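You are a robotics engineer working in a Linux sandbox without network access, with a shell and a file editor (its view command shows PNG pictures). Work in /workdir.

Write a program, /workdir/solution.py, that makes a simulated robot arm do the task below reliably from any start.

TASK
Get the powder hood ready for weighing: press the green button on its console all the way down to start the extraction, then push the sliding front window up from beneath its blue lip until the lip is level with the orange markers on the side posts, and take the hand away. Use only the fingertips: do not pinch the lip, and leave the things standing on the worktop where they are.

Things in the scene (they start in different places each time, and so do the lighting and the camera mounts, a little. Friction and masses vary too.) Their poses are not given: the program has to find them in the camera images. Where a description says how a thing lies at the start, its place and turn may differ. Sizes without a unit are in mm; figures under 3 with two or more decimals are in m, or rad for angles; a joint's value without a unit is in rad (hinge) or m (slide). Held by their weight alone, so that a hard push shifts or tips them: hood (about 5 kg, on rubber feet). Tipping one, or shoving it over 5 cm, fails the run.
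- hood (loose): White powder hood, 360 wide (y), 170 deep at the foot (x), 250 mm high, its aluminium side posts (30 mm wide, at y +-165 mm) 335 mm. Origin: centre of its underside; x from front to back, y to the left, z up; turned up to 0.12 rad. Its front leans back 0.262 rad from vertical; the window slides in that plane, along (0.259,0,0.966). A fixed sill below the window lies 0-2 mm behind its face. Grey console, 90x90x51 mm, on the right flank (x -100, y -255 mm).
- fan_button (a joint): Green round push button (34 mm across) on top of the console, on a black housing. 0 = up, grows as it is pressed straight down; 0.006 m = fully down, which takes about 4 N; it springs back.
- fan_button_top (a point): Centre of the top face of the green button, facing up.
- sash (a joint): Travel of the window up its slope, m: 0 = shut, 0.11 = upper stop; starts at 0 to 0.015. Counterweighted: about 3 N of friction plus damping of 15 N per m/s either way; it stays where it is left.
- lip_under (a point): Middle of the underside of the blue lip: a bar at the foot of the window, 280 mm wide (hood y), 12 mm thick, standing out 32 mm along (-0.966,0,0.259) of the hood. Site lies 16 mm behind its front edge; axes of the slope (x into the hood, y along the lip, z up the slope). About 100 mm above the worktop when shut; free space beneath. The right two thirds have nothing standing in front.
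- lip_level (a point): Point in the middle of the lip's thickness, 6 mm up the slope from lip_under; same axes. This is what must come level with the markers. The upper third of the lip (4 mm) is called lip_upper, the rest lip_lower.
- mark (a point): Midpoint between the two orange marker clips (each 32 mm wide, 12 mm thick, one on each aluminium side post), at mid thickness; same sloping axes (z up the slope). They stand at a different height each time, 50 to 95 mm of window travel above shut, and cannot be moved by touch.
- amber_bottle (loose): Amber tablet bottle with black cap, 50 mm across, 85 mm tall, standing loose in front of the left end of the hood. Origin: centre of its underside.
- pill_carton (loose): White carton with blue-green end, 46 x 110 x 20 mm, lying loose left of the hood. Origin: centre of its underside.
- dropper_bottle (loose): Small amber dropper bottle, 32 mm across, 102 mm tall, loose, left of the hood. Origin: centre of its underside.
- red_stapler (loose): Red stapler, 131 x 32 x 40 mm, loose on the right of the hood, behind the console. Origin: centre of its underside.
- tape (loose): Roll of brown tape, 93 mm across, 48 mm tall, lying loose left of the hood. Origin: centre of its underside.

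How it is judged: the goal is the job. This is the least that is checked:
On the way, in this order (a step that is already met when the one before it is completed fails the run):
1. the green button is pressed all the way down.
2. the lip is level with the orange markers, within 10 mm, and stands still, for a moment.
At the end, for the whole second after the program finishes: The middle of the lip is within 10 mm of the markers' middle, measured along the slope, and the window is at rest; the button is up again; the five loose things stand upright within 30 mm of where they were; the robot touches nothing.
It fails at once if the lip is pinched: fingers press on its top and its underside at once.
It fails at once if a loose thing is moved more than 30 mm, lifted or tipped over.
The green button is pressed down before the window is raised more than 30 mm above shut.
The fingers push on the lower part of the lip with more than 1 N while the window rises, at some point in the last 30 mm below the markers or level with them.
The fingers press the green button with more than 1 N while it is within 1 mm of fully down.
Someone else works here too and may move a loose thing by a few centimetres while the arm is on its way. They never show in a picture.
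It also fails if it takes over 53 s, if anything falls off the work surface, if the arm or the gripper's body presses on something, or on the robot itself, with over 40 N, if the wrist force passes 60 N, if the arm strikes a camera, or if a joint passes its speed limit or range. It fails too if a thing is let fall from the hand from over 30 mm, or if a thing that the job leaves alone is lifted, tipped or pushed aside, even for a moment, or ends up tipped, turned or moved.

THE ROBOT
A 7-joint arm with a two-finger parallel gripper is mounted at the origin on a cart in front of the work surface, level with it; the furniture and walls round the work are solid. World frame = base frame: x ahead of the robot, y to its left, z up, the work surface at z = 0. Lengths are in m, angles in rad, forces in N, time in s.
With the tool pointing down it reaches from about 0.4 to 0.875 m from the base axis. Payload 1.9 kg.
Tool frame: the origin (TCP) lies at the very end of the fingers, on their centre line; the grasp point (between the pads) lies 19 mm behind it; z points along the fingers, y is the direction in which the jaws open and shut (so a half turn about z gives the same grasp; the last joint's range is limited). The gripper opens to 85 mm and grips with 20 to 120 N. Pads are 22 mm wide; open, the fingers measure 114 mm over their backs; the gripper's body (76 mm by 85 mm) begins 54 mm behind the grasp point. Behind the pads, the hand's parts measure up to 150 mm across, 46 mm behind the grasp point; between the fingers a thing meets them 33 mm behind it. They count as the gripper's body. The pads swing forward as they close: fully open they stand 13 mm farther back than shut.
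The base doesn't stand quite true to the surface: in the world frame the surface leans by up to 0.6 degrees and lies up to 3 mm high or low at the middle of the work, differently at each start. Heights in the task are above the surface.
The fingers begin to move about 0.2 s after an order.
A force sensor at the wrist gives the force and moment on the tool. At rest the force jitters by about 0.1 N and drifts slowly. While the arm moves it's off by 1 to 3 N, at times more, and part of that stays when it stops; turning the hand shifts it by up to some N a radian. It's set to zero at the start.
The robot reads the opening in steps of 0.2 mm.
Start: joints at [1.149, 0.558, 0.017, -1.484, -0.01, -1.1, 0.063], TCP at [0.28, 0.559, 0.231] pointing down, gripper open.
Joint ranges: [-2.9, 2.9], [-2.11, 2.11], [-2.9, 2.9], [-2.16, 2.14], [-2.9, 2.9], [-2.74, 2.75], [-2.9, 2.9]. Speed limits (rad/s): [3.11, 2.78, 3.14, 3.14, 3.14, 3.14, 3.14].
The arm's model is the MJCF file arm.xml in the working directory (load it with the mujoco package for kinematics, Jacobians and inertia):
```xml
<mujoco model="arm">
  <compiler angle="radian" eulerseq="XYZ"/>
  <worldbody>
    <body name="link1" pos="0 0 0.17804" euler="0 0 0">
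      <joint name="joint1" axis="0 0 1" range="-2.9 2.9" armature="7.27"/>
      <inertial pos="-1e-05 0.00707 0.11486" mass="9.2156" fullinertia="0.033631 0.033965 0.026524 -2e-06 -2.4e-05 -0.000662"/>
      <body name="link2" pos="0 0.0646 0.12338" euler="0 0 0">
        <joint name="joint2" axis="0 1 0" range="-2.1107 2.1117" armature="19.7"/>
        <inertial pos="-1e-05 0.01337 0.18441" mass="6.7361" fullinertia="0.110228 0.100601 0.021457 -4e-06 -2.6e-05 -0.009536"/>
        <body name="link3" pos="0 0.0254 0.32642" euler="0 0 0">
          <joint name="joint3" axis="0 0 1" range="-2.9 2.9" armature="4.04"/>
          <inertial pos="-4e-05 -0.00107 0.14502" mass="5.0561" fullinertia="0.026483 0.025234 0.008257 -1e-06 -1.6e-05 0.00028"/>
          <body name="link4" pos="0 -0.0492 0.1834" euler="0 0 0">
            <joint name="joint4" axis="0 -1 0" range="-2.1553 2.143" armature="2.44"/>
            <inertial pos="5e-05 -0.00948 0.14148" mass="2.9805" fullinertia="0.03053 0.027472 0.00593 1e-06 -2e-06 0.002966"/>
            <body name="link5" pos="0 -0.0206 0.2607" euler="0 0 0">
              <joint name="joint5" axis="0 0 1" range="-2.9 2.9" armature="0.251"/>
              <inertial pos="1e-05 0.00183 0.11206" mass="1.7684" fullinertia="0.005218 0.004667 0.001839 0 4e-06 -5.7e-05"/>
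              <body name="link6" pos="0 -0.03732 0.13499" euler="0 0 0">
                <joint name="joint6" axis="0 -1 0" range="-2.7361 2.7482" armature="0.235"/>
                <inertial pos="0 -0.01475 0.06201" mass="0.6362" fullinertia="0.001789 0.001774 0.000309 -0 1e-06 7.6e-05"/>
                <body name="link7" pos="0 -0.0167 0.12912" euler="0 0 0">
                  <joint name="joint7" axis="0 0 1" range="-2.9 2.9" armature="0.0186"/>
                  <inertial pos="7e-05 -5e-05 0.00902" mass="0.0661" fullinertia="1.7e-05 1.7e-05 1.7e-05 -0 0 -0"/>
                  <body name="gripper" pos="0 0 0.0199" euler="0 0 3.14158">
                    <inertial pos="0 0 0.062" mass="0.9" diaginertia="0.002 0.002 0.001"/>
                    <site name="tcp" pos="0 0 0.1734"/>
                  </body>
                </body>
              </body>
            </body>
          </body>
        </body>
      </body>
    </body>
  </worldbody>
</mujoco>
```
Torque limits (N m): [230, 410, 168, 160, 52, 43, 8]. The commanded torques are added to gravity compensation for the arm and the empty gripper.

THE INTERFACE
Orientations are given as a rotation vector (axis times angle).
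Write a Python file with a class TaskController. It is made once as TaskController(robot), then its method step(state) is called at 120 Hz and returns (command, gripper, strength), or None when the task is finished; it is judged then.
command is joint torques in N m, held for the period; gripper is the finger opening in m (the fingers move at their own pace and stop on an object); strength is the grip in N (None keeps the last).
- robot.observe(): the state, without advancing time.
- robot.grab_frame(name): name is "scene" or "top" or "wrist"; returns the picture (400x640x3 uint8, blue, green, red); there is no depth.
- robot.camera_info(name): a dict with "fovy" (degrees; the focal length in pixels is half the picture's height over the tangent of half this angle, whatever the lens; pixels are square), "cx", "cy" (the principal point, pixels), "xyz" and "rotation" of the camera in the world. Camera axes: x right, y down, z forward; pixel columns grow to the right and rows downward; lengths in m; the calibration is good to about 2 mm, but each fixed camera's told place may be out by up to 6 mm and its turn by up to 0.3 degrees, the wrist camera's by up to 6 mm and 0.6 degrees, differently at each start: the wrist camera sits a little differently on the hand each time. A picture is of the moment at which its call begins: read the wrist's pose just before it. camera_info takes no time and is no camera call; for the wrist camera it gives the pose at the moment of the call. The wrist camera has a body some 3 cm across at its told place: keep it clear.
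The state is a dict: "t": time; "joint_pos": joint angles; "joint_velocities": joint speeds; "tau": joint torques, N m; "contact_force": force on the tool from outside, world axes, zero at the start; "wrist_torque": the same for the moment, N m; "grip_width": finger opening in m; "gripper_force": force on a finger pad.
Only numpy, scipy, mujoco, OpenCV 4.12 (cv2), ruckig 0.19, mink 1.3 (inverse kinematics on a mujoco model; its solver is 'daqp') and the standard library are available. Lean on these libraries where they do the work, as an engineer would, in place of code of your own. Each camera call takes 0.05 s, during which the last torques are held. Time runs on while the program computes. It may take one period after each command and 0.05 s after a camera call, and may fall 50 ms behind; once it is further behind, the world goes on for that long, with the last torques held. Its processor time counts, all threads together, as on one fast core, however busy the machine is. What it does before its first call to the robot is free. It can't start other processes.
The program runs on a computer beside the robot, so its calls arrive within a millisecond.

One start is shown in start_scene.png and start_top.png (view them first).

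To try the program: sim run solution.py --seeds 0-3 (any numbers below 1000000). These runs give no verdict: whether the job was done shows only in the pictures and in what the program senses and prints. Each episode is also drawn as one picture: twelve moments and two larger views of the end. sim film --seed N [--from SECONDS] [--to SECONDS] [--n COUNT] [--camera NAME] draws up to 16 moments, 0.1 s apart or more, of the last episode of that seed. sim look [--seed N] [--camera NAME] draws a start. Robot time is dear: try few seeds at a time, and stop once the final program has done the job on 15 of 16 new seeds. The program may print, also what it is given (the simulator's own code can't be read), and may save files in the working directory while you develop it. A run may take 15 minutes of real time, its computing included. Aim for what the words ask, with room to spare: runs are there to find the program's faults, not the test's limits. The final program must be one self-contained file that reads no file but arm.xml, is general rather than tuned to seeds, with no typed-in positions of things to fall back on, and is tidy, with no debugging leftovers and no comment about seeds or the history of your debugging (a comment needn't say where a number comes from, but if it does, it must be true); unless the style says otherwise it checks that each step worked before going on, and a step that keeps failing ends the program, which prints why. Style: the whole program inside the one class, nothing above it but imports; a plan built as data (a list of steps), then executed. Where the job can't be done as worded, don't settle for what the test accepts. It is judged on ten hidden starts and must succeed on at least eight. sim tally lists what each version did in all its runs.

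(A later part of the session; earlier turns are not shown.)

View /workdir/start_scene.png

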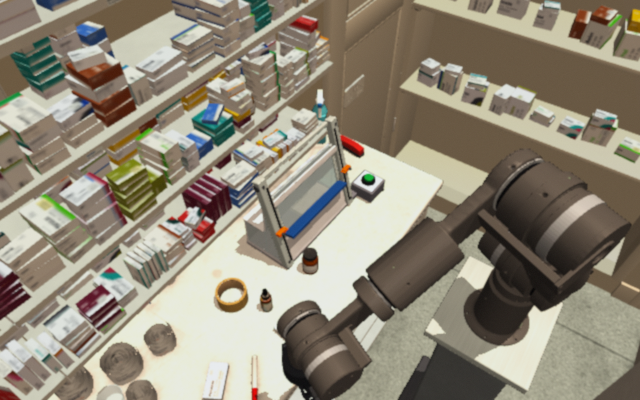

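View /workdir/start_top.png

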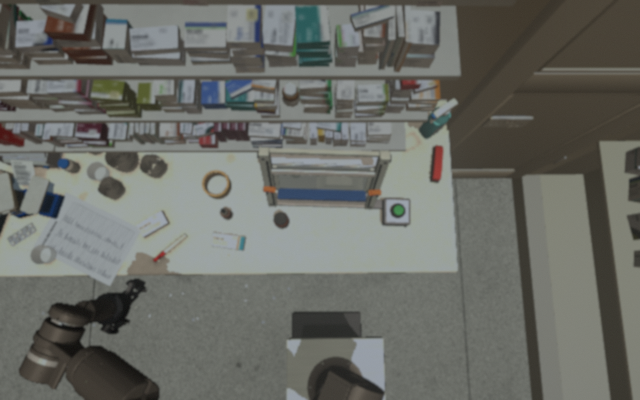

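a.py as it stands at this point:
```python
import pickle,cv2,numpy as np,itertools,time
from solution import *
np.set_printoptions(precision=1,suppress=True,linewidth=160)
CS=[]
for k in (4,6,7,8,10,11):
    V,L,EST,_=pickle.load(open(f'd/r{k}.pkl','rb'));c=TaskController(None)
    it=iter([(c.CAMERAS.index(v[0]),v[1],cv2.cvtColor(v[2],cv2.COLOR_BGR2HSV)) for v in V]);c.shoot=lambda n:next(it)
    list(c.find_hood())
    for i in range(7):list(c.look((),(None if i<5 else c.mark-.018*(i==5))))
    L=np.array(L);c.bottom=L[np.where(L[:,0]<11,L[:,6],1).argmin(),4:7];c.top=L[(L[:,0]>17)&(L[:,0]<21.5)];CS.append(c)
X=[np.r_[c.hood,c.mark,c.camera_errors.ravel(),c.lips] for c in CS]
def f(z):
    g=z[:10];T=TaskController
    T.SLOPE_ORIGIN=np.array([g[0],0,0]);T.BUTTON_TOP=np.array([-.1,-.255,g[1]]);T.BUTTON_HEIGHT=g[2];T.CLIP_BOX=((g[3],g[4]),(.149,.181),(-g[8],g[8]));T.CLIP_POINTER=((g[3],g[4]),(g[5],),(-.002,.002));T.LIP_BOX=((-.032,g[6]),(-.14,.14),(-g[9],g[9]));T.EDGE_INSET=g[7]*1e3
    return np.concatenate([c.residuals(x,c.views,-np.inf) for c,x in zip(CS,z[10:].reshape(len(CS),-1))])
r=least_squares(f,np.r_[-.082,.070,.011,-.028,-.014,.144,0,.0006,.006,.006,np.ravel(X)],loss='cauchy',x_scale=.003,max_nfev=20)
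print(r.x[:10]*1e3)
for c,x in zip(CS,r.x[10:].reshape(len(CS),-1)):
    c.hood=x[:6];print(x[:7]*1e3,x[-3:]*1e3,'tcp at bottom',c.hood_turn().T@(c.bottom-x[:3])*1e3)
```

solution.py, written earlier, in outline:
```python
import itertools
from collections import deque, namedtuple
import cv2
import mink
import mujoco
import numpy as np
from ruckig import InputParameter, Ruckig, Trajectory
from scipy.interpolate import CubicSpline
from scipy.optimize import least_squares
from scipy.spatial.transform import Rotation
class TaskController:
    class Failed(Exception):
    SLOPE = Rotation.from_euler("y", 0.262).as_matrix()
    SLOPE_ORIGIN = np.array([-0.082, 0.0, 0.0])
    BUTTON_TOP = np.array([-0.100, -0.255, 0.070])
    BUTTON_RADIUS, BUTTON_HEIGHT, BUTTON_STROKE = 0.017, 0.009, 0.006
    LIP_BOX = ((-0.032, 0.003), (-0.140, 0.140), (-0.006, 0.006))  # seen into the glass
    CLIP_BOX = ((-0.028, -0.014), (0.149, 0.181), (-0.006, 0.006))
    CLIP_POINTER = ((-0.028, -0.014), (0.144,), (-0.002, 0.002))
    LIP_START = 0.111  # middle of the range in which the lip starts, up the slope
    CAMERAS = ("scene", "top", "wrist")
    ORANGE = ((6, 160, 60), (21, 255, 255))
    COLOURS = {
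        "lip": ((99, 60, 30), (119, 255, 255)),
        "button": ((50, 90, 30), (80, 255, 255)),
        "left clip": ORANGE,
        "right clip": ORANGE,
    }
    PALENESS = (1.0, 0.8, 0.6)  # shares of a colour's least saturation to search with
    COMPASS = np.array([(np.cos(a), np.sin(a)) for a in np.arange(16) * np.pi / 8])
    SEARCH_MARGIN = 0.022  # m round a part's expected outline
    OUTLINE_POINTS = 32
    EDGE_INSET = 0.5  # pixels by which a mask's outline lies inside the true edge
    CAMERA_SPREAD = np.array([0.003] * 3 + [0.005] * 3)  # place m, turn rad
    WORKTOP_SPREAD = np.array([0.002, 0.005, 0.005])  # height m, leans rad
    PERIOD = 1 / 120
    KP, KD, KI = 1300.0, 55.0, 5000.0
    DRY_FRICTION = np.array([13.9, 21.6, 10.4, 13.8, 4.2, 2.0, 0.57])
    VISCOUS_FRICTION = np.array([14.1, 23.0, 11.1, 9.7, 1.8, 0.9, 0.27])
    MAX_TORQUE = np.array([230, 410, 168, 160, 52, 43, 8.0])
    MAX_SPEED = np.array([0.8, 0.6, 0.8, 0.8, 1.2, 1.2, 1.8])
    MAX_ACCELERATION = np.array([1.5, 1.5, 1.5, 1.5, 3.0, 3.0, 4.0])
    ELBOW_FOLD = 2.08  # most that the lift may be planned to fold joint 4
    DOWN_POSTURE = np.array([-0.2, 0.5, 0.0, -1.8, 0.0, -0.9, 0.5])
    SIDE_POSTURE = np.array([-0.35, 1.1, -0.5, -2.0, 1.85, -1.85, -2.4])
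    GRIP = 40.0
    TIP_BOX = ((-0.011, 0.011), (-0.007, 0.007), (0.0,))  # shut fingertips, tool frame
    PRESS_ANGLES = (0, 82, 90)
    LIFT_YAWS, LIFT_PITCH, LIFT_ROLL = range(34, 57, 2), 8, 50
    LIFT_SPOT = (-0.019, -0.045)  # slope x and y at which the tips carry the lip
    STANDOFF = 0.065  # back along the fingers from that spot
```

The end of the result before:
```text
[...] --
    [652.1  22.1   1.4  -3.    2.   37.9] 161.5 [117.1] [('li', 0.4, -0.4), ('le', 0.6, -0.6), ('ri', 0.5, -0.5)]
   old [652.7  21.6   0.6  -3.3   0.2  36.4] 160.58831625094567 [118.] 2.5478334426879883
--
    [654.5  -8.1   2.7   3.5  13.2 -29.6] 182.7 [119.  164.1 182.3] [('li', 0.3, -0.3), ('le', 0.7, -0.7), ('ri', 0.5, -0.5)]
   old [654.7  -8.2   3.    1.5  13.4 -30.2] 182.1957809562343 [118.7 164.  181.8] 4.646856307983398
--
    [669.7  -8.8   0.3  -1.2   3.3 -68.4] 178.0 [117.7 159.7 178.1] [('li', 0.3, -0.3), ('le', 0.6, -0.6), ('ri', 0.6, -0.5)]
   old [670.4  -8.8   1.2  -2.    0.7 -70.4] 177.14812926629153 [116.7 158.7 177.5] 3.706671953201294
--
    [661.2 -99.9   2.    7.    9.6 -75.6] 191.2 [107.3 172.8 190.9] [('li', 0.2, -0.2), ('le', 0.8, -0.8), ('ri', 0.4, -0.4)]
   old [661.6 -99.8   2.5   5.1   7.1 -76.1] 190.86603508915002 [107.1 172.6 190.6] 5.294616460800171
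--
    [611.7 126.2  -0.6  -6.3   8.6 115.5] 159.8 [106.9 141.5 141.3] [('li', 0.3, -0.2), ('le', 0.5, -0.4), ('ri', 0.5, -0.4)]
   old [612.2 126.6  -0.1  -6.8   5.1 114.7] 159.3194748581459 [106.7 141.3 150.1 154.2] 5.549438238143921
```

```bash
cd /workdir; cat solution.py dbg_tail.py > dbg.py; sim run dbg.py --seeds 111,126,128 | cut -c1-150; sim film --seed 128 --from 14.5 --to 22 --n 12 --camera wrist
```

```text
seed 111: ran (25.42 s, 1.77 s of it while the program computed)
  peaks (forces smoothed over 0.04 s; joint_speed as a share of its limit): {'wrist_N': 11.73, 'joint_speed': 0.56}
  printed:
    t0.1 [648.6, 18.3, -0.5, -1.9, -2.2, 33.2] mark 162.2 [117.4] [-0.0, 0.0, -0.0, -0.0, -0.0, 0.0] cpu 0.27
    t2.8 [649.5, 19.3, 0.3, -2.3, -4.0, 33.9] mark 161.3 [116.5] [0.5, -0.4, 2.3, -2.8, -4.0, 11.3] cpu 0.31
    t4.5 [649.9, 18.9, 0.1, -3.0, -3.2, 35.1] mark 161.4 [116.7] [0.3, -0.4, 2.6, -1.1, -2.4, 10.6] cpu 0.38
    t6.3 [653.2, 21.9, 0.5, -1.0, -2.9, 36.0] mark 161.5 [116.9] [-1.8, -4.1, 1.5, -2.0, -3.7, 9.7] cpu 0.52
    Button pressed: 11.5 N after 5.2 mm of travel.
    t14.1 [652.5, 22.2, 1.9, -1.9, -1.6, 37.8] mark 161.5 [117.] [-2.0, -3.6, -0.3, -2.9, -3.4, 7.9] cpu 0.39
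    yaw 36.0
    t15.7 [652.6, 21.7, 2.8, -1.5, -1.8, 36.3] mark 160.9 [116.8] [-1.5, -2.6, -0.1, 0.6, -3.8, 9.3] cpu 0.58
    t19.0 [651.8, 21.6, 2.4, -2.5, 3.2, 37.9] mark 160.7 [117.  142.8] [-1.8, -3.3, -0.2, -1.9, -2.4, 8.5] cpu 0.52
    t23.8 [651.7, 21.7, 2.3, -2.1, 4.2, 37.9] mark 160.6 [117.  142.7 160.5] [-1.6, -3.2, -0.3, -1.7, -3.1, 8.3] cpu 0.57
    Done: the lip is -0.1 mm from the markers.
    d/r14.pkl
seed 126: ran (25.97 s, 1.94 s of it while the program computed)
  peaks (forces smoothed over 0.04 s; joint_speed as a share of its limit): {'wrist_N': 12.31, 'joint_speed': 0.56}
  printed:
    t0.1 [611.3, 127.7, -0.7, -0.7, 33.7, 116.3] mark 157.9 [106.6] [-0.0, -0.0, -0.0, 0.0, 0.0, -0.0] cpu 0.35
    t2.6 [613.9, 127.2, -0.5, -6.8, 3.0, 113.7] mark 160.0 [106.6] [-0.0, -3.4, -0.3, -1.8, -4.7, 4.6] cpu 0.49
    t4.4 [612.0, 127.8, -0.5, -5.2, 1.9, 114.2] mark 160.1 [106.7] [-0.1, -1.9, -0.3, -2.9, -6.2, 3.8] cpu 0.41
    t6.2 [612.8, 126.4, -0.5, -5.3, 1.7, 114.6] mark 160.4 [106.9] [1.5, -2.7, -0.7, -3.4, -6.5, 3.4] cpu 0.35
    Button pressed: 11.9 N after 4.6 mm of travel.
    t14.4 [612.0, 126.4, -0.4, -5.9, 5.3, 116.0] mark 160.0 [106.9] [1.4, -2.9, -1.2, -5.5, -5.9, 2.1] cpu 0.50
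    yaw 44.0
    t16.1 [612.8, 126.1, -0.3, -6.9, 0.6, 113.9] mark 160.5 [107.1] [2.2, -2.2, -0.9, -2.5, -7.8, 3.2] cpu 0.57
    t19.5 [611.8, 125.9, -0.7, -7.9, 7.1, 115.6] mark 160.1 [107.2 142.5] [1.9, -2.9, -1.2, -5.5, -6.4, 2.2] cpu 0.65
    t24.3 [611.8, 126.0, -0.7, -7.0, 7.6, 115.4] mark 160.0 [107.2 142.4 160.2] [2.2, -2.8, -1.2, -4.9, -7.4, 2.2] cpu 0.66
    Done: the lip is +0.2 mm from the markers.
    d/r15.pkl
seed 128: ran (27.35 s, 2.77 s of it while the program computed)
  peaks (forces smoothed over 0.04 s; joint_speed as a share of its limit): {'wrist_N': 12.88, 'joint_speed': 0.56}
  printed:
    t0.1 [623.6, 65.8, -0.5, 1.5, 1.0, -22.8] mark 183.0 [107.9] [-0.0, -0.0, 0.0, 0.0, -0.0, -0.0] cpu 0.24
    t2.5 [627.0, 62.6, -0.6, 1.2, 0.9, -25.0] mark 182.6 [106.5] [-0.9, 1.5, 0.0, 0.7, 2.4, -5.6] cpu 0.50
    t4.5 [624.8, 66.8, -0.2, 9.0, 3.0, -22.8] mark 181.7 [105.8] [-3.8, 3.9, 0.8, 1.5, 0.9, -6.0] cpu 0.39
    t6.4 [625.9, 72.6, -0.1, 10.8, 3.2, -22.3] mark 181.6 [105.8] [-9.2, 2.6, 0.9, 1.2, 0.3, -6.3] cpu 0.68
    Button pressed: 12.9 N after 4.8 mm of travel.
    t14.7 [625.8, 70.6, -0.8, 8.4, 3.1, -22.9] mark 181.7 [105.3] [-7.9, 2.7, 1.1, 1.0, 1.3, -6.1] cpu 0.65
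    yaw 46.0
    t16.6 [626.5, 68.0, 0.5, 9.9, 6.5, -23.2] mark 180.9 [105.6] [-4.5, 2.5, -0.1, 3.5, -0.2, -6.0] cpu 0.71
    t20.6 [626.1, 68.2, 0.8, 10.0, 8.6, -23.5] mark 180.1 [105.3 162.7] [-5.2, 2.9, 0.5, 4.2, 1.7, -4.9] cpu 0.82
    t25.5 [626.0, 68.4, 1.0, 10.2, 9.1, -23.7] mark 180.0 [105.1 162.5 180.7] [-5.5, 3.2, 0.5, 4.6, 1.7, -4.8] cpu 1.04
    Done: the lip is +0.8 mm from the markers.
    d/r16.pkl
seed 111 drawn, picture: /workdir/pics/film_17_111.png
seed 126 drawn, picture: /workdir/pics/film_17_126.png
seed 128 drawn, picture: /workdir/pics/film_17_128.png
3 run
picture: /workdir/pics/part_0_128.png
```

View /workdir/pics/part_0_128.png

```bash
cd /workdir; cat > a.py <<'E'
import pickle,numpy as np
from solution import *
np.set_printoptions(precision=2,suppress=True,linewidth=160)
for k in(14,15,16):
    V,L,EST,_=pickle.load(open(f'd/r{k}.pkl','rb'));L=np.array(L);c=TaskController(None);c.hood=EST[-1][0]
    b=L[np.where(L[:,0]<11,L[:,6],1).argmin(),4:7];print('press tcp',c.hood_turn().T@(b-c.hood[:3])*1e3)
    for i in np.where(np.diff(L[:,0])>.1)[0]:print('  gap %.2f'%(L[i+1,0]-L[i,0]),(L[i+1,4:7]-L[i,4:7])*1e3,end='')
    print('\n max track err',abs(L[:,1:4]-L[:,4:7]).max()*1e3, 'max F after press',np.linalg.norm(L[L[:,0]>11,7:10],axis=1).max())
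E
python a.py
```

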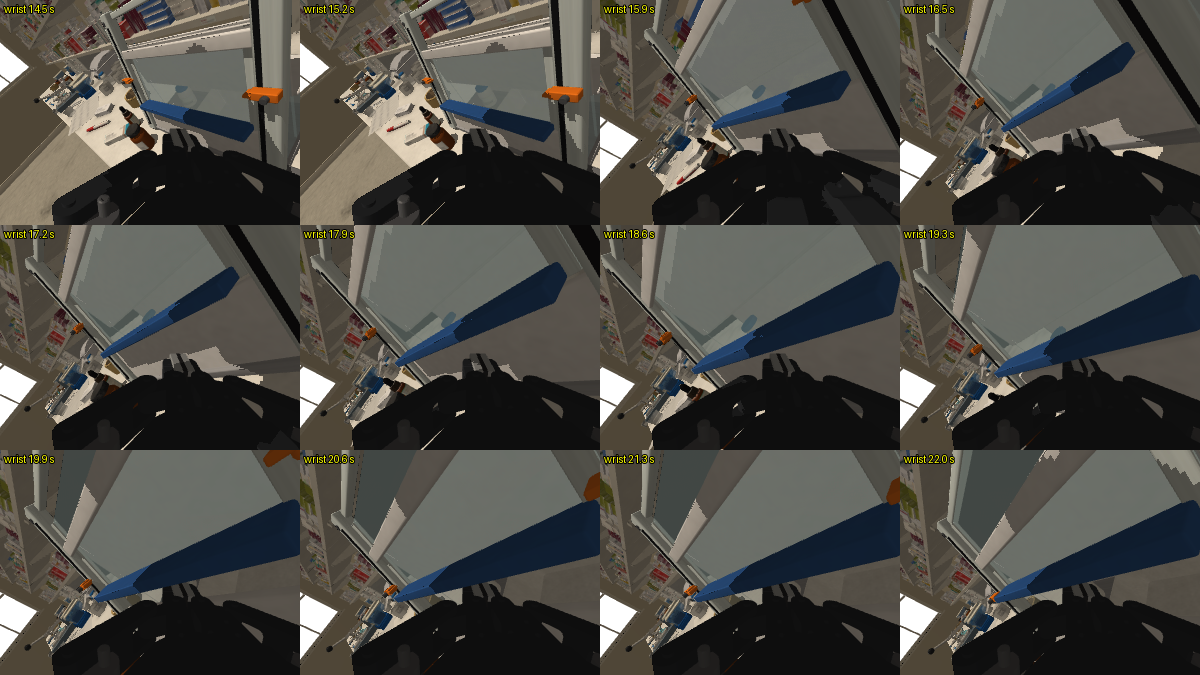

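```text
press tcp [ -99.48 -254.77   66.92]
  gap 0.32 [-0. -0. -0.]  gap 0.17 [-0.  0. -0.]  gap 0.21 [0. 0. 0.]  gap 0.29 [-0. -0. -0.]  gap 0.23 [-0.  0. -0.]  gap 0.38 [-0. -0. -0.]  gap 0.32 [ 0. -0.  0.]
 max track err 1.144814108401171 max F after press 4.711203390152897
press tcp [ -99.56 -254.83   66.13]
  gap 0.31 [-0.  0.  0.]  gap 0.27 [ 0. -0.  0.]  gap 0.24 [ 0. -0. -0.]  gap 0.18 [-0.01  0.   -0.  ]  gap 0.30 [-0.  0. -0.]  gap 0.32 [-0. -0. -0.]  gap 0.45 [-0. -0. -0.]
 max track err 2.234815023132275 max F after press 5.692174953482691
press tcp [-100.23 -251.11   66.06]
  gap 0.23 [-0.01  0.    0.  ]  gap 0.36 [ 0. -0.  0.]  gap 0.31 [ 0. -0. -0.]  gap 0.39 [-0.    0.01 -0.01]  gap 0.43 [-0. -0.  0.]  gap 0.44 [0. 0. 0.]  gap 0.54 [ 0. -0.  0.]
 max track err 1.9452520062390732 max F after press 4.2929993406726465
```

```bash
cd /workdir; sed -n 28,262p solution.py; awk 'length>100' solution.py; python -m pyflakes solution.py 2>&1 | head
```

```bash
cd /workdir; sim run solution.py --seeds 1000-1007 | grep -v drawn
```

```text

    class Failed(Exception):
        """A step did not work; the message says why."""

    Step = namedtuple("Step", "name action args tries")
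    Pose = namedtuple("Pose", "point angles posture")
    View = namedtuple("View", "camera info lip_index outlines")

    # The hood, m. Sizes that the task does not give were measured in pictures.
    SLOPE = Rotation.from_euler("y", 0.262).as_matrix()
    SLOPE_ORIGIN = np.array([-0.082, 0.0, 0.0])
    BUTTON_TOP = np.array([-0.100, -0.255, 0.070])
    BUTTON_RADIUS, BUTTON_HEIGHT, BUTTON_STROKE = 0.017, 0.009, 0.006
    LIP_BOX = ((-0.032, 0.003), (-0.140, 0.140), (-0.006, 0.006))  # seen into the glass
    CLIP_BOX = ((-0.028, -0.014), (0.149, 0.181), (-0.006, 0.006))
    CLIP_POINTER = ((-0.028, -0.014), (0.144,), (-0.002, 0.002))
    LIP_START = 0.111  # middle of the range in which the lip starts, up the slope

    # Vision. Colours are HSV ranges; glare can leave a part paler than its range.
    CAMERAS = ("scene", "top", "wrist")
    ORANGE = ((6, 160, 60), (21, 255, 255))
    COLOURS = {
        "lip": ((99, 60, 30), (119, 255, 255)),
        "button": ((50, 90, 30), (80, 255, 255)),
        "left clip": ORANGE,
        "right clip": ORANGE,
    }
    PALENESS = (1.0, 0.8, 0.6)  # shares of a colour's least saturation to search with
    COMPASS = np.array([(np.cos(a), np.sin(a)) for a in np.arange(16) * np.pi / 8])
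    SEARCH_MARGIN = 0.022  # m round a part's expected outline
    OUTLINE_POINTS = 32
    EDGE_INSET = 0.5  # pixels by which a mask's outline lies inside the true edge
    CAMERA_SPREAD = np.array([0.003] * 3 + [0.005] * 3)  # place m, turn rad
    WORKTOP_SPREAD = np.array([0.002, 0.005, 0.005])  # height m, leans rad

    # The arm. Joint friction was identified from logged free moves.
    PERIOD = 1 / 120
    KP, KD, KI = 1300.0, 55.0, 5000.0
    DRY_FRICTION = np.array([13.9, 21.6, 10.4, 13.8, 4.2, 2.0, 0.57])
    VISCOUS_FRICTION = np.array([14.1, 23.0, 11.1, 9.7, 1.8, 0.9, 0.27])
    MAX_TORQUE = np.array([230, 410, 168, 160, 52, 43, 8.0])
    MAX_SPEED = np.array([0.8, 0.6, 0.8, 0.8, 1.2, 1.2, 1.8])
    MAX_ACCELERATION = np.array([1.5, 1.5, 1.5, 1.5, 3.0, 3.0, 4.0])
    ELBOW_FOLD = 2.08  # most that the lift may be planned to fold joint 4
    DOWN_POSTURE = np.array([-0.2, 0.5, 0.0, -1.8, 0.0, -0.9, 0.5])
    SIDE_POSTURE = np.array([-0.35, 1.1, -0.5, -2.0, 1.85, -1.85, -2.4])
    GRIP = 40.0
    TIP_BOX = ((-0.011, 0.011), (-0.007, 0.007), (0.0,))  # shut fingertips, tool frame

    # The job. Hand angles are yaw, pitch and roll in the hood frame, degrees.
    PRESS_ANGLES = (0, 82, 90)
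    LIFT_YAWS, LIFT_PITCH, LIFT_ROLL = range(34, 57, 2), 8, 50
    LIFT_SPOT = (-0.019, -0.045)  # slope x and y at which the tips carry the lip
    STANDOFF = 0.065  # back along the fingers from that spot
    UNDER_LIP = 0.010  # clearance while going in and out
    LAST_STRETCH = 0.018  # the lip is measured again this far below the markers
    LEVEL_TOLERANCE = 0.005
    PRESS_FORCE, TOUCH_FORCE = 9.0, 1.5
    BUMP_FORCE, INSERT_FORCE, LIFT_FORCE = 15.0, 7.0, 18.0

    def __init__(self, robot):
        self.robot = robot
        self.model = mujoco.MjModel.from_xml_path("arm.xml")
        self.data = mujoco.MjData(self.model)
        self.ik_state = mink.Configuration(self.model)
        self.ik_tool = mink.FrameTask("tcp", "site", 1.0, 0.3, lm_damping=1e-3)
        self.ik_posture = mink.PostureTask(self.model, 1e-3)
        self.ik_limits = [mink.ConfigurationLimit(self.model, min_distance_from_limits=0.05)]

        self.state = None
        self.forces = deque(maxlen=4)
        self.q_ref, self.v_ref, self.a_ref = None, np.zeros(7), np.zeros(7)
        self.error_sum = np.zeros(7)
        self.resting = False

        self.views = []
        self.hood = None  # place and xyz Euler angles in the world
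        self.mark = None  # slope z of the markers
        self.lips = []  # slope z of the lip's middle, one for each place it was seen at
        self.camera_errors = np.zeros((len(self.CAMERAS), 6))

        self.attempt = 0  # failed tries of the current step
        self.program = self.execute(self.build_plan())

    # ---------------------------------------------------------------- the plan

    def build_plan(self):
        """The steps in order; points are in the hood frame."""
        down, side = self.DOWN_POSTURE, self.SIDE_POSTURE
        overview = self.Pose((-0.17, -0.01, 0.33), (0, 80, 0), down)
        beside_post = self.Pose((-0.14, -0.245, 0.21), (0, 90, 0), down)
        over_button = self.Pose(self.BUTTON_TOP + (0, 0, 0.075), self.PRESS_ANGLES, down)
        clear = self.Pose((-0.17, -0.24, 0.25), self.PRESS_ANGLES, down)
        facing = self.Pose((-0.17, -0.15, 0.24), (60, 22, 35), side)
        clips = ("left clip", "right clip")
        return [
            self.Step("find the hood", self.find_hood, (), 3),
            self.Step("survey the hood", self.inspect, (overview, ("lip", *clips)), 3),
            self.Step("survey the console", self.inspect, (beside_post, ("button",)), 3),
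            self.Step("aim at the button", self.inspect, (over_button, ("button",)), 3),
            self.Step("press the button", self.press_button, (), 3),
            self.Step("leave the console", self.go_to, (clear,), 2),
            self.Step("survey the window", self.inspect, (facing, ("lip",)), 3),
            self.Step("raise the window", self.raise_window, (facing,), 3),
        ]

    def execute(self, plan):
        for step in plan:
            for attempt in range(step.tries):
                self.attempt = attempt
                try:
                    yield from step.action(*step.args)
                    break
                except self.Failed as why:
                    print(f"{step.name}: try {attempt + 1} of {step.tries} failed: {why}")
                    yield from self.hold(0.2)
            else:
                print(f"Stopped: could not {step.name}.")
                return
        print(f"Done: the lip is {1000 * -self.gap():+.1f} mm from the markers.")

    def step(self, state):
        self.state = state
        self.forces.append(state["contact_force"])
        if self.q_ref is None:
            self.q_ref = np.array(state["joint_pos"])
        try:
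            next(self.program)
        except StopIteration:
            return None
        return self.servo(self.robot.observe()), 0.0, self.GRIP

    # --------------------------------------------------------------- the steps

    def find_hood(self):
        """First estimate: the two clips and the button, from the fixed cameras."""
        yield from self.rest()
        shots = [self.shoot(camera) for camera in ("scene", "top")]
        clips = self.triangulate_blobs(shots, self.ORANGE, (0.09, 0.27))
        buttons = self.triangulate_blobs(shots, self.COLOURS["button"], (0.0, 0.13))
        guesses = [self.guess_hood(left, right, button)
                   for left, right in itertools.permutations(clips, 2) for button in buttons]
        mismatch, hood, mark = min(guesses, key=lambda g: g[0], default=(np.inf, None, None))
        if mismatch > 0.03:
            raise self.Failed("no two clips and a button that lie as on the hood")
        self.hood, self.mark, self.lips, self.views = hood, mark, [self.LIP_START], []
        self.update_estimate(shots, self.COLOURS)

    def inspect(self, pose, parts, lip_expected=None):
        """Look from a pose; later tries look from higher up, past glare and clutter."""
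        yield from self.go_to(pose._replace(point=np.add(pose.point, (0, 0, 0.025 * self.attempt))))
        yield from self.look(parts, lip_expected)

    def press_button(self):
        """Press to the hard stop; it counts only if the button gave way first."""
        turn = self.hand_turn(self.PRESS_ANGLES)
        up = self.hood_turn()[:, 2]
        tip = self.highest_tip_corner(turn, -up) @ up
        touching = self.to_world(self.BUTTON_TOP) - tip * up
        yield from self.line(touching + 0.014 * up, turn, 0.08, self.BUMP_FORCE)
        yield from self.hold(0.25)

        unloaded, first_touch = self.force(), None
        stroke = self.line_path(touching - (self.BUTTON_STROKE + 0.010) * up, turn)
        for _ in self.follow(*stroke, speed=0.010):
            push = (self.force() - unloaded) @ up
            if push < self.TOUCH_FORCE:
                first_touch = None
            elif first_touch is None:
                first_touch = self.tool_pose()[0]
            if push > self.PRESS_FORCE:
                break
            yield
        yield from self.hold(0.3)
        push, bottom = (self.force() - unloaded) @ up, self.tool_pose()[0]
        yield from self.line(touching + 0.04 * up, turn, 0.08, 2 * self.BUMP_FORCE)

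        travel = 0.0 if first_touch is None else (first_touch - bottom) @ up
        if push < 0.7 * self.PRESS_FORCE or travel < 0.5 * self.BUTTON_STROKE:
            yield from self.look(("button",))
            raise self.Failed(f"felt {push:.1f} N after {1000 * travel:.1f} mm of travel")
        print(f"Button pressed: {push:.1f} N after {1000 * travel:.1f} mm of travel.")

    def raise_window(self, facing):
        """Lift the lip, take the hand away and check the result from the facing pose."""
        if self.gap() > self.LEVEL_TOLERANCE:
            turn = self.choose_lift_turn()
            up, back = self.slope_turn()[:, 2], -self.STANDOFF * turn[:, 2]
            entry = self.carry_point(turn, self.lips[-1] - self.UNDER_LIP) + back
            yield from self.move(self.solve_ik(entry, turn, self.SIDE_POSTURE))
            yield from self.look(())
            try:
                yield from self.push_lip(turn)
            except self.Failed as why:
                print(f"The push was cut short: {why}")
            lowered = self.tool_pose()[0] - self.UNDER_LIP * up
            yield from self.line(lowered, turn, 0.04, 2 * self.BUMP_FORCE)
            yield from self.line(lowered + back, turn, 0.10, self.BUMP_FORCE)
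        yield from self.inspect(facing, ("lip",), lip_expected=self.mark)
        if abs(self.gap()) > self.LEVEL_TOLERANCE:
            raise self.Failed(f"the lip is {1000 * -self.gap():+.1f} mm from the markers")

    def push_lip(self, turn):
        """Go in under the lip, lift it most of the way, measure, and lift the rest."""
        under = self.carry_point(turn, self.lips[-1] - self.UNDER_LIP)
        yield from self.line(under, turn, 0.05, self.INSERT_FORCE)
        level = self.carry_point(turn, self.mark)
        if self.gap() > self.LAST_STRETCH + self.LEVEL_TOLERANCE:
            pause = self.mark - self.LAST_STRETCH
            yield from self.line(self.carry_point(turn, pause), turn, 0.04, self.LIFT_FORCE)
            yield from self.look(("lip",), lip_expected=pause)
            if abs(self.lips[-1] - pause) > 0.008:
                raise self.Failed("the lip has not risen with the fingertips")
            level = self.tool_pose()[0] + self.gap() * self.slope_turn()[:, 2]
        yield from self.line(level, turn, 0.02, self.LIFT_FORCE)
        yield from self.hold(0.6)

    def choose_lift_turn(self):
        """The most nearly head-on hand with which the elbow manages the whole lift."""
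        for yaw in self.LIFT_YAWS:
            turn = self.hand_turn((yaw, self.LIFT_PITCH, self.LIFT_ROLL))
            low = self.carry_point(turn, self.lips[-1] - self.UNDER_LIP)
            high = self.carry_point(turn, self.mark)
            back = -self.STANDOFF * turn[:, 2]
            joints = [self.SIDE_POSTURE]
            try:
                for point in (low + back, low, high, high + back):
                    joints.append(self.solve_ik(point, turn, joints[-1]))
            except self.Failed:
                continue
            if max(abs(q[3]) for q in joints) < self.ELBOW_FOLD:
                return turn
        raise self.Failed("the arm cannot reach under the lip")

    # ---------------------------------------------------------------- geometry
```

```text
seed 1000: ran (26.72 s, 2.38 s of it while the program computed)
  peaks (forces smoothed over 0.04 s; joint_speed as a share of its limit): {'wrist_N': 12.4, 'joint_speed': 0.56}
  printed:
    Button pressed: 11.9 N after 4.9 mm of travel.
    Done: the lip is +0.1 mm from the markers.
seed 1001: ran (26.93 s, 2.45 s of it while the program computed)
  peaks (forces smoothed over 0.04 s; joint_speed as a share of its limit): {'wrist_N': 12.17, 'joint_speed': 0.55}
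  printed:
    Button pressed: 11.9 N after 6.2 mm of travel.
    Done: the lip is +0.3 mm from the markers.
seed 1002: ran (26.95 s, 2.54 s of it while the program computed)
  peaks (forces smoothed over 0.04 s; joint_speed as a share of its limit): {'wrist_N': 12.29, 'joint_speed': 0.56}
  printed:
    Button pressed: 12.2 N after 4.9 mm of travel.
    Done: the lip is +0.2 mm from the markers.
seed 1003: ran (27.39 s, 2.66 s of it while the program computed)
  peaks (forces smoothed over 0.04 s; joint_speed as a share of its limit): {'wrist_N': 12.55, 'joint_speed': 0.56}
  printed:
    Button pressed: 12.4 N after 5.4 mm of travel.
    Done: the lip is +0.3 mm from the markers.
seed 1004: ran (27.59 s, 2.43 s of it while the program computed)
  peaks (forces smoothed over 0.04 s; joint_speed as a share of its limit): {'wrist_N': 11.37, 'joint_speed': 0.55}
  printed:
    Button pressed: 11.4 N after 5.8 mm of travel.
    Done: the lip is +0.1 mm from the markers.
seed 1005: ran (27.23 s, 2.42 s of it while the program computed)
  peaks (forces smoothed over 0.04 s; joint_speed as a share of its limit): {'wrist_N': 12.81, 'joint_speed': 0.56}
  printed:
    Button pressed: 12.7 N after 5.7 mm of travel.
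    Done: the lip is +0.0 mm from the markers.
seed 1006: ran (26.38 s, 2.41 s of it while the program computed)
  peaks (forces smoothed over 0.04 s; joint_speed as a share of its limit): {'wrist_N': 12.1, 'joint_speed': 0.55}
  printed:
    Button pressed: 12.1 N after 5.2 mm of travel.
    Done: the lip is +0.0 mm from the markers.
seed 1007: ran (26.86 s, 1.81 s of it while the program computed)
  peaks (forces smoothed over 0.04 s; joint_speed as a share of its limit): {'wrist_N': 12.69, 'joint_speed': 0.56}
  printed:
    Button pressed: 12.4 N after 5.4 mm of travel.
    Done: the lip is +0.1 mm from the markers.
8 run
```

```bash
cd /workdir; sim run solution.py --seeds 1008-1015 | grep -v drawn; sim tally; python -c "
import cv2,glob,numpy as np
I=[]
for s in range(1000,1016):
    a=cv2.imread(glob.glob(f'pics/film_*_{s}.png')[0]);I.append(a[675:])
cv2.imwrite('m.png',np.vstack([np.hstack([i[30:330,150:600] for i in I[k:k+4]]) for k in range(0,16,4)]))
J=[np.hstack([cv2.imread(glob.glob(f'pics/film_*_{s}.png')[0])[y+50:y+200,x+70:x+230] for y,x in((0,0),(450,900))]) for s in range(1000,1016)]
cv2.imwrite('n.png',cv2.resize(np.vstack([np.hstack(J[k:k+4]) for k in range(0,16,4)]),None,fx=1.5,fy=1.5))"
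```

View /workdir/m.png

View /workdir/n.png

```text
seed 1008: ran (26.65 s, 2.43 s of it while the program computed)
  peaks (forces smoothed over 0.04 s; joint_speed as a share of its limit): {'wrist_N': 12.53, 'joint_speed': 0.56}
  printed:
    Button pressed: 12.3 N after 4.7 mm of travel.
    Done: the lip is +0.3 mm from the markers.
seed 1009: ran (26.48 s, 2.17 s of it while the program computed)
  peaks (forces smoothed over 0.04 s; joint_speed as a share of its limit): {'wrist_N': 12.48, 'joint_speed': 0.56}
  printed:
    Button pressed: 12.1 N after 4.9 mm of travel.
    Done: the lip is +0.4 mm from the markers.
seed 1010: ran (26.64 s, 2.15 s of it while the program computed)
  peaks (forces smoothed over 0.04 s; joint_speed as a share of its limit): {'wrist_N': 12.92, 'joint_speed': 0.55}
  printed:
    Button pressed: 12.5 N after 5.8 mm of travel.
    Done: the lip is +0.2 mm from the markers.
seed 1011: ran (30.08 s, 2.89 s of it while the program computed)
  peaks (forces smoothed over 0.04 s; joint_speed as a share of its limit): {'wrist_N': 13.01, 'joint_speed': 0.56}
  printed:
    aim at the button: try 1 of 3 failed: the button is not seen where it should be
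    aim at the button: try 2 of 3 failed: the button is not seen where it should be
    Button pressed: 13.0 N after 5.5 mm of travel.
    Done: the lip is +0.3 mm from the markers.
seed 1012: ran (26.68 s, 2.31 s of it while the program computed)
  peaks (forces smoothed over 0.04 s; joint_speed as a share of its limit): {'wrist_N': 11.48, 'joint_speed': 0.56}
  printed:
    Button pressed: 11.3 N after 5.4 mm of travel.
    Done: the lip is +0.3 mm from the markers.
seed 1013: ran (26.52 s, 1.88 s of it while the program computed)
  peaks (forces smoothed over 0.04 s; joint_speed as a share of its limit): {'wrist_N': 12.52, 'joint_speed': 0.56}
  printed:
    Button pressed: 12.3 N after 5.8 mm of travel.
    Done: the lip is -0.2 mm from the markers.
seed 1014: ran (26.55 s, 2.16 s of it while the program computed)
  peaks (forces smoothed over 0.04 s; joint_speed as a share of its limit): {'wrist_N': 12.87, 'joint_speed': 0.56}
  printed:
    Button pressed: 12.9 N after 5.5 mm of travel.
    Done: the lip is -0.0 mm from the markers.
seed 1015: ran (26.52 s, 2.38 s of it while the program computed)
  peaks (forces smoothed over 0.04 s; joint_speed as a share of its limit): {'wrist_N': 12.12, 'joint_speed': 0.55}
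  printed:
    Button pressed: 11.9 N after 5.4 mm of travel.
    Done: the lip is -0.2 mm from the markers.
8 run
version 1, probe.py: 3 runs, on seeds 0-2; peak wrist force 0 N, highest fall 0 mm, largest shift of a thing to be left alone 0 mm
version 2, ex.py: 1 runs, on seeds 0; peak wrist force 1 N, highest fall 0 mm, largest shift of a thing to be left alone 0 mm
version 3, dbg.py: 1 runs, on seeds 2; peak wrist force 15 N, highest fall 0 mm, largest shift of a thing to be left alone 0 mm
version 4, dbg.py: 4 runs, on seeds 3-6; peak wrist force 14 N, highest fall 0 mm, largest shift of a thing to be left alone 0 mm
version 5, dbg.py: 5 runs, on seeds 6,111,122-123,126; peak wrist force 13 N, highest fall 0 mm, largest shift of a thing to be left alone 0 mm
version 6, dbg.py: 3 runs, on seeds 111,126,128; peak wrist force 13 N, highest fall 0 mm, largest shift of a thing to be left alone 0 mm
version 7, solution.py as it stands: 16 runs, on seeds 1000-1015; peak wrist force 13 N, highest fall 0 mm, largest shift of a thing to be left alone 0 mm
```

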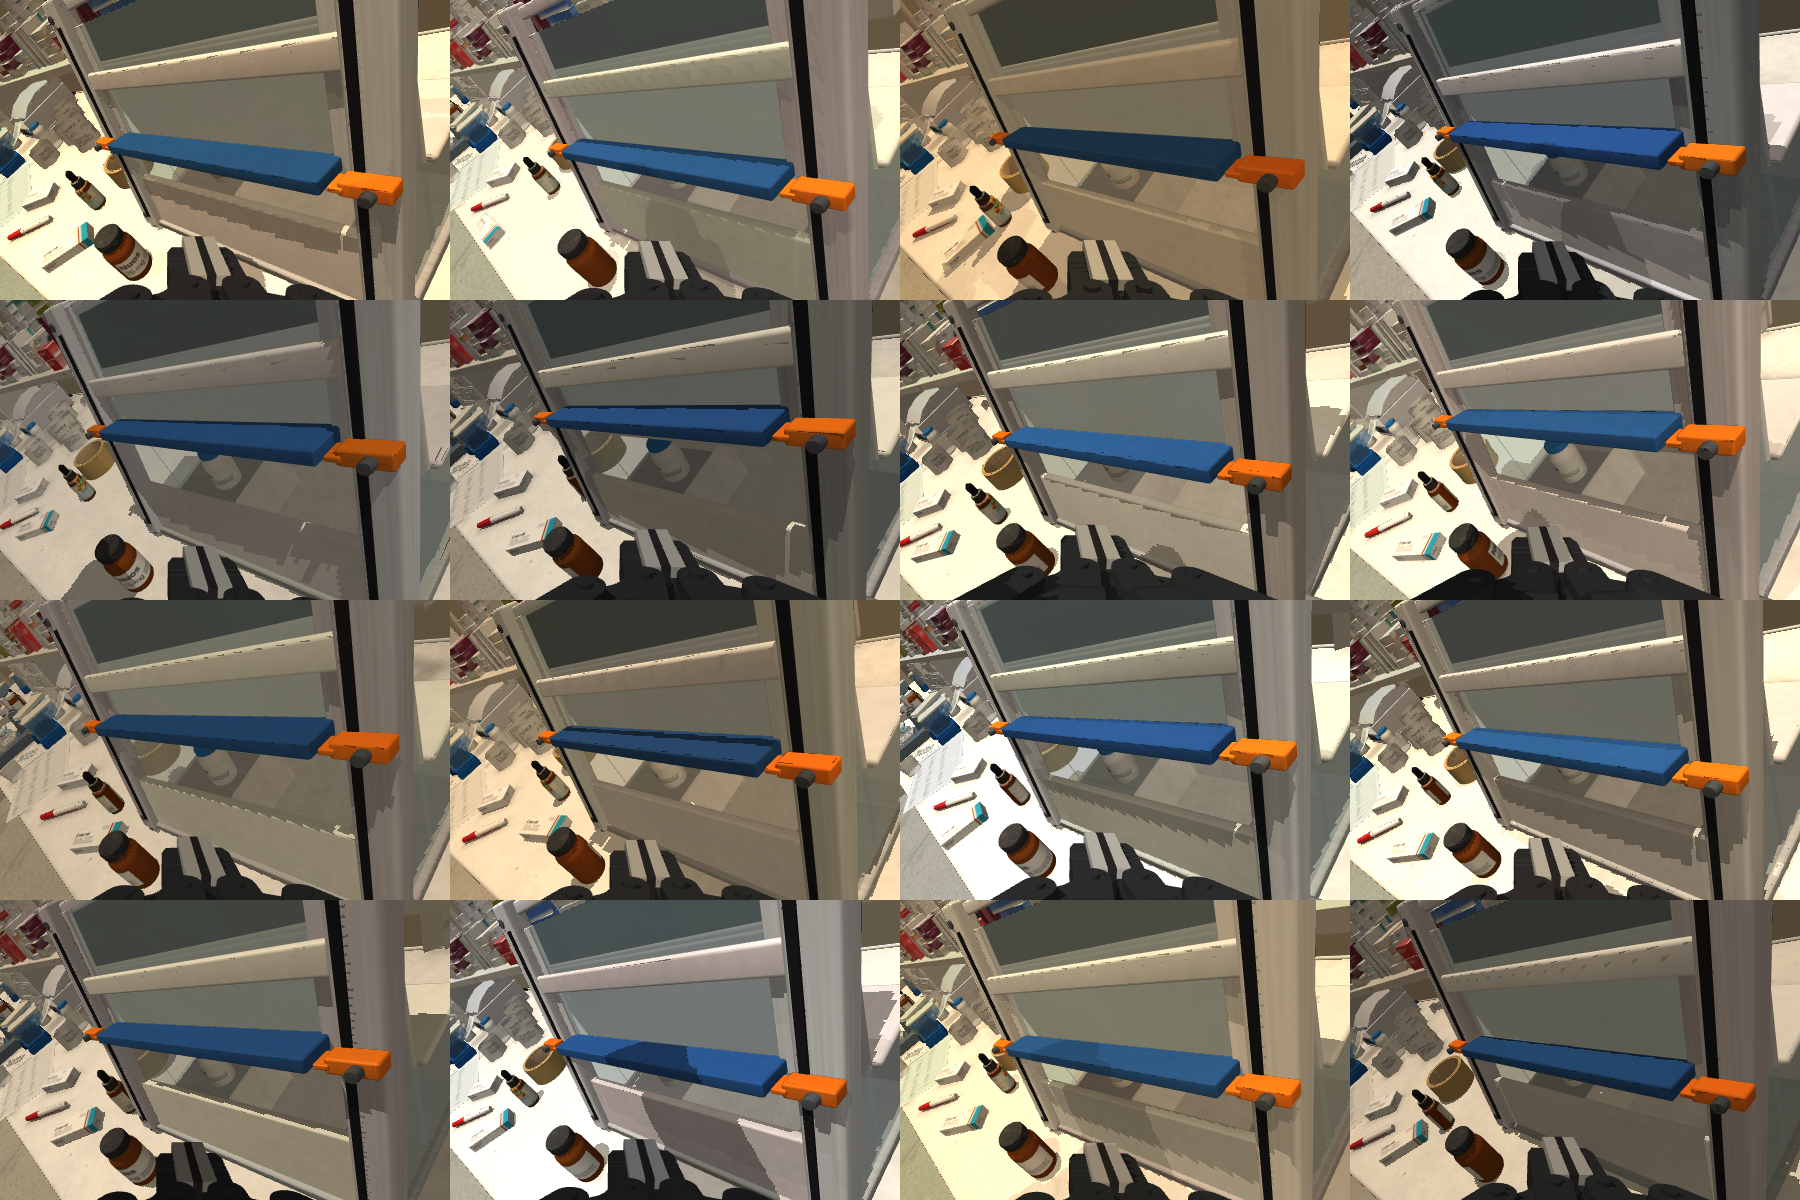

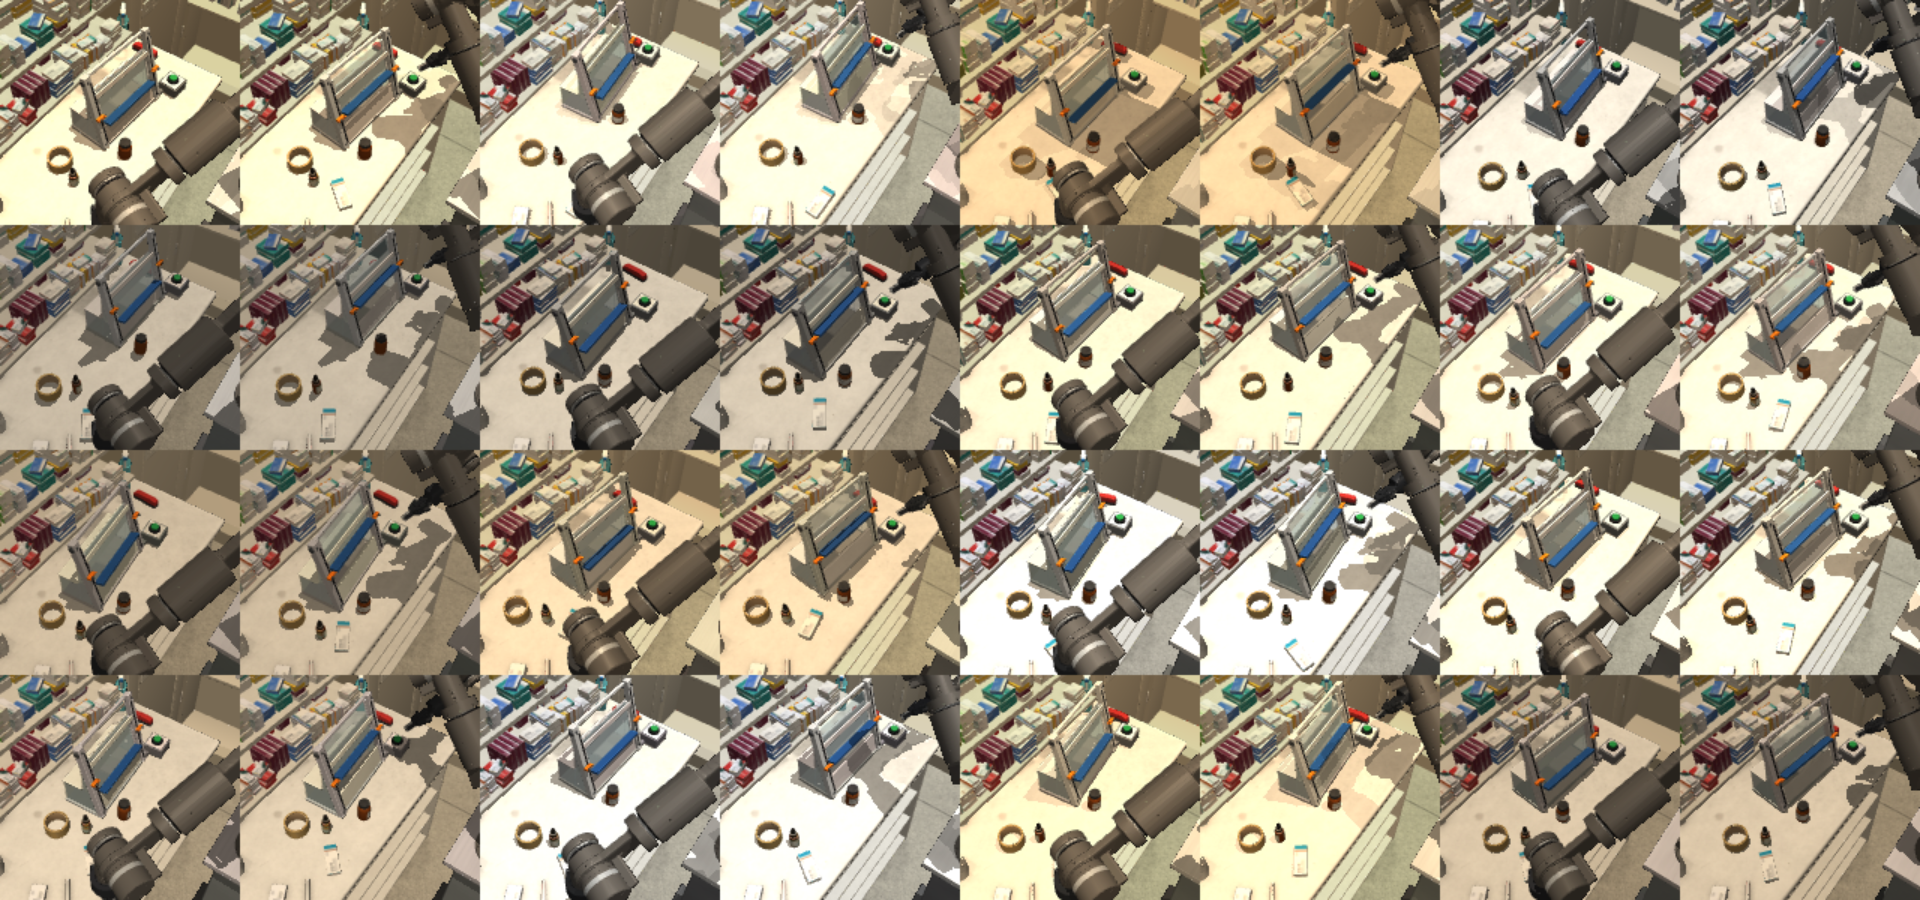

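```bash
cd /workdir; f=$(sim film --seed 1011 --from 6.3 --to 9.6 --n 4 --camera wrist | awk '{print $2}'); cp $f m.png; mkdir -p dev; mv a.py b.py chk.py dbg*.py ex.py fit.py geo*.py ik.py off.py probe.py rep.py v.py d lk n.png dev/; ls
```

View /workdir/m.png

```text
arm.xml
dev
m.png
pics
solution.py
start_scene.png
start_top.png
```

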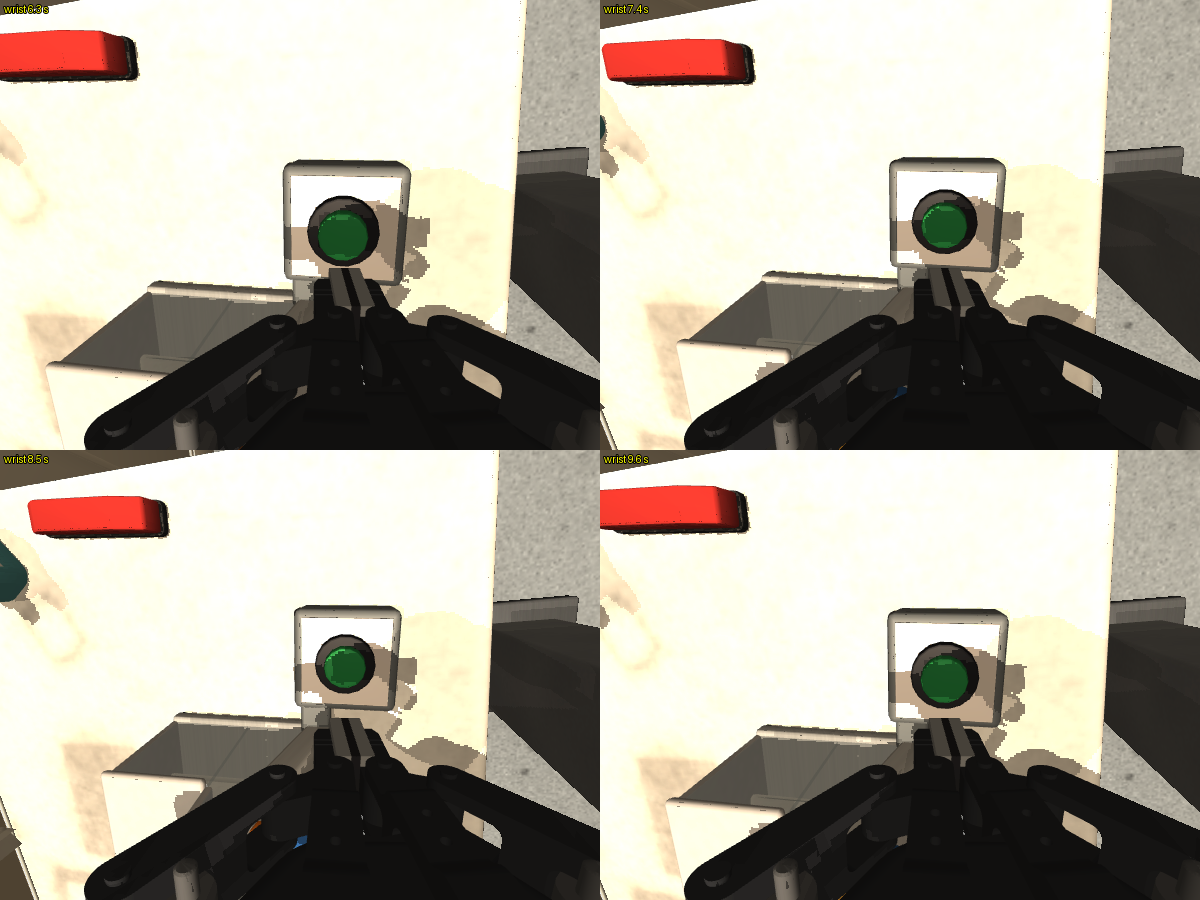

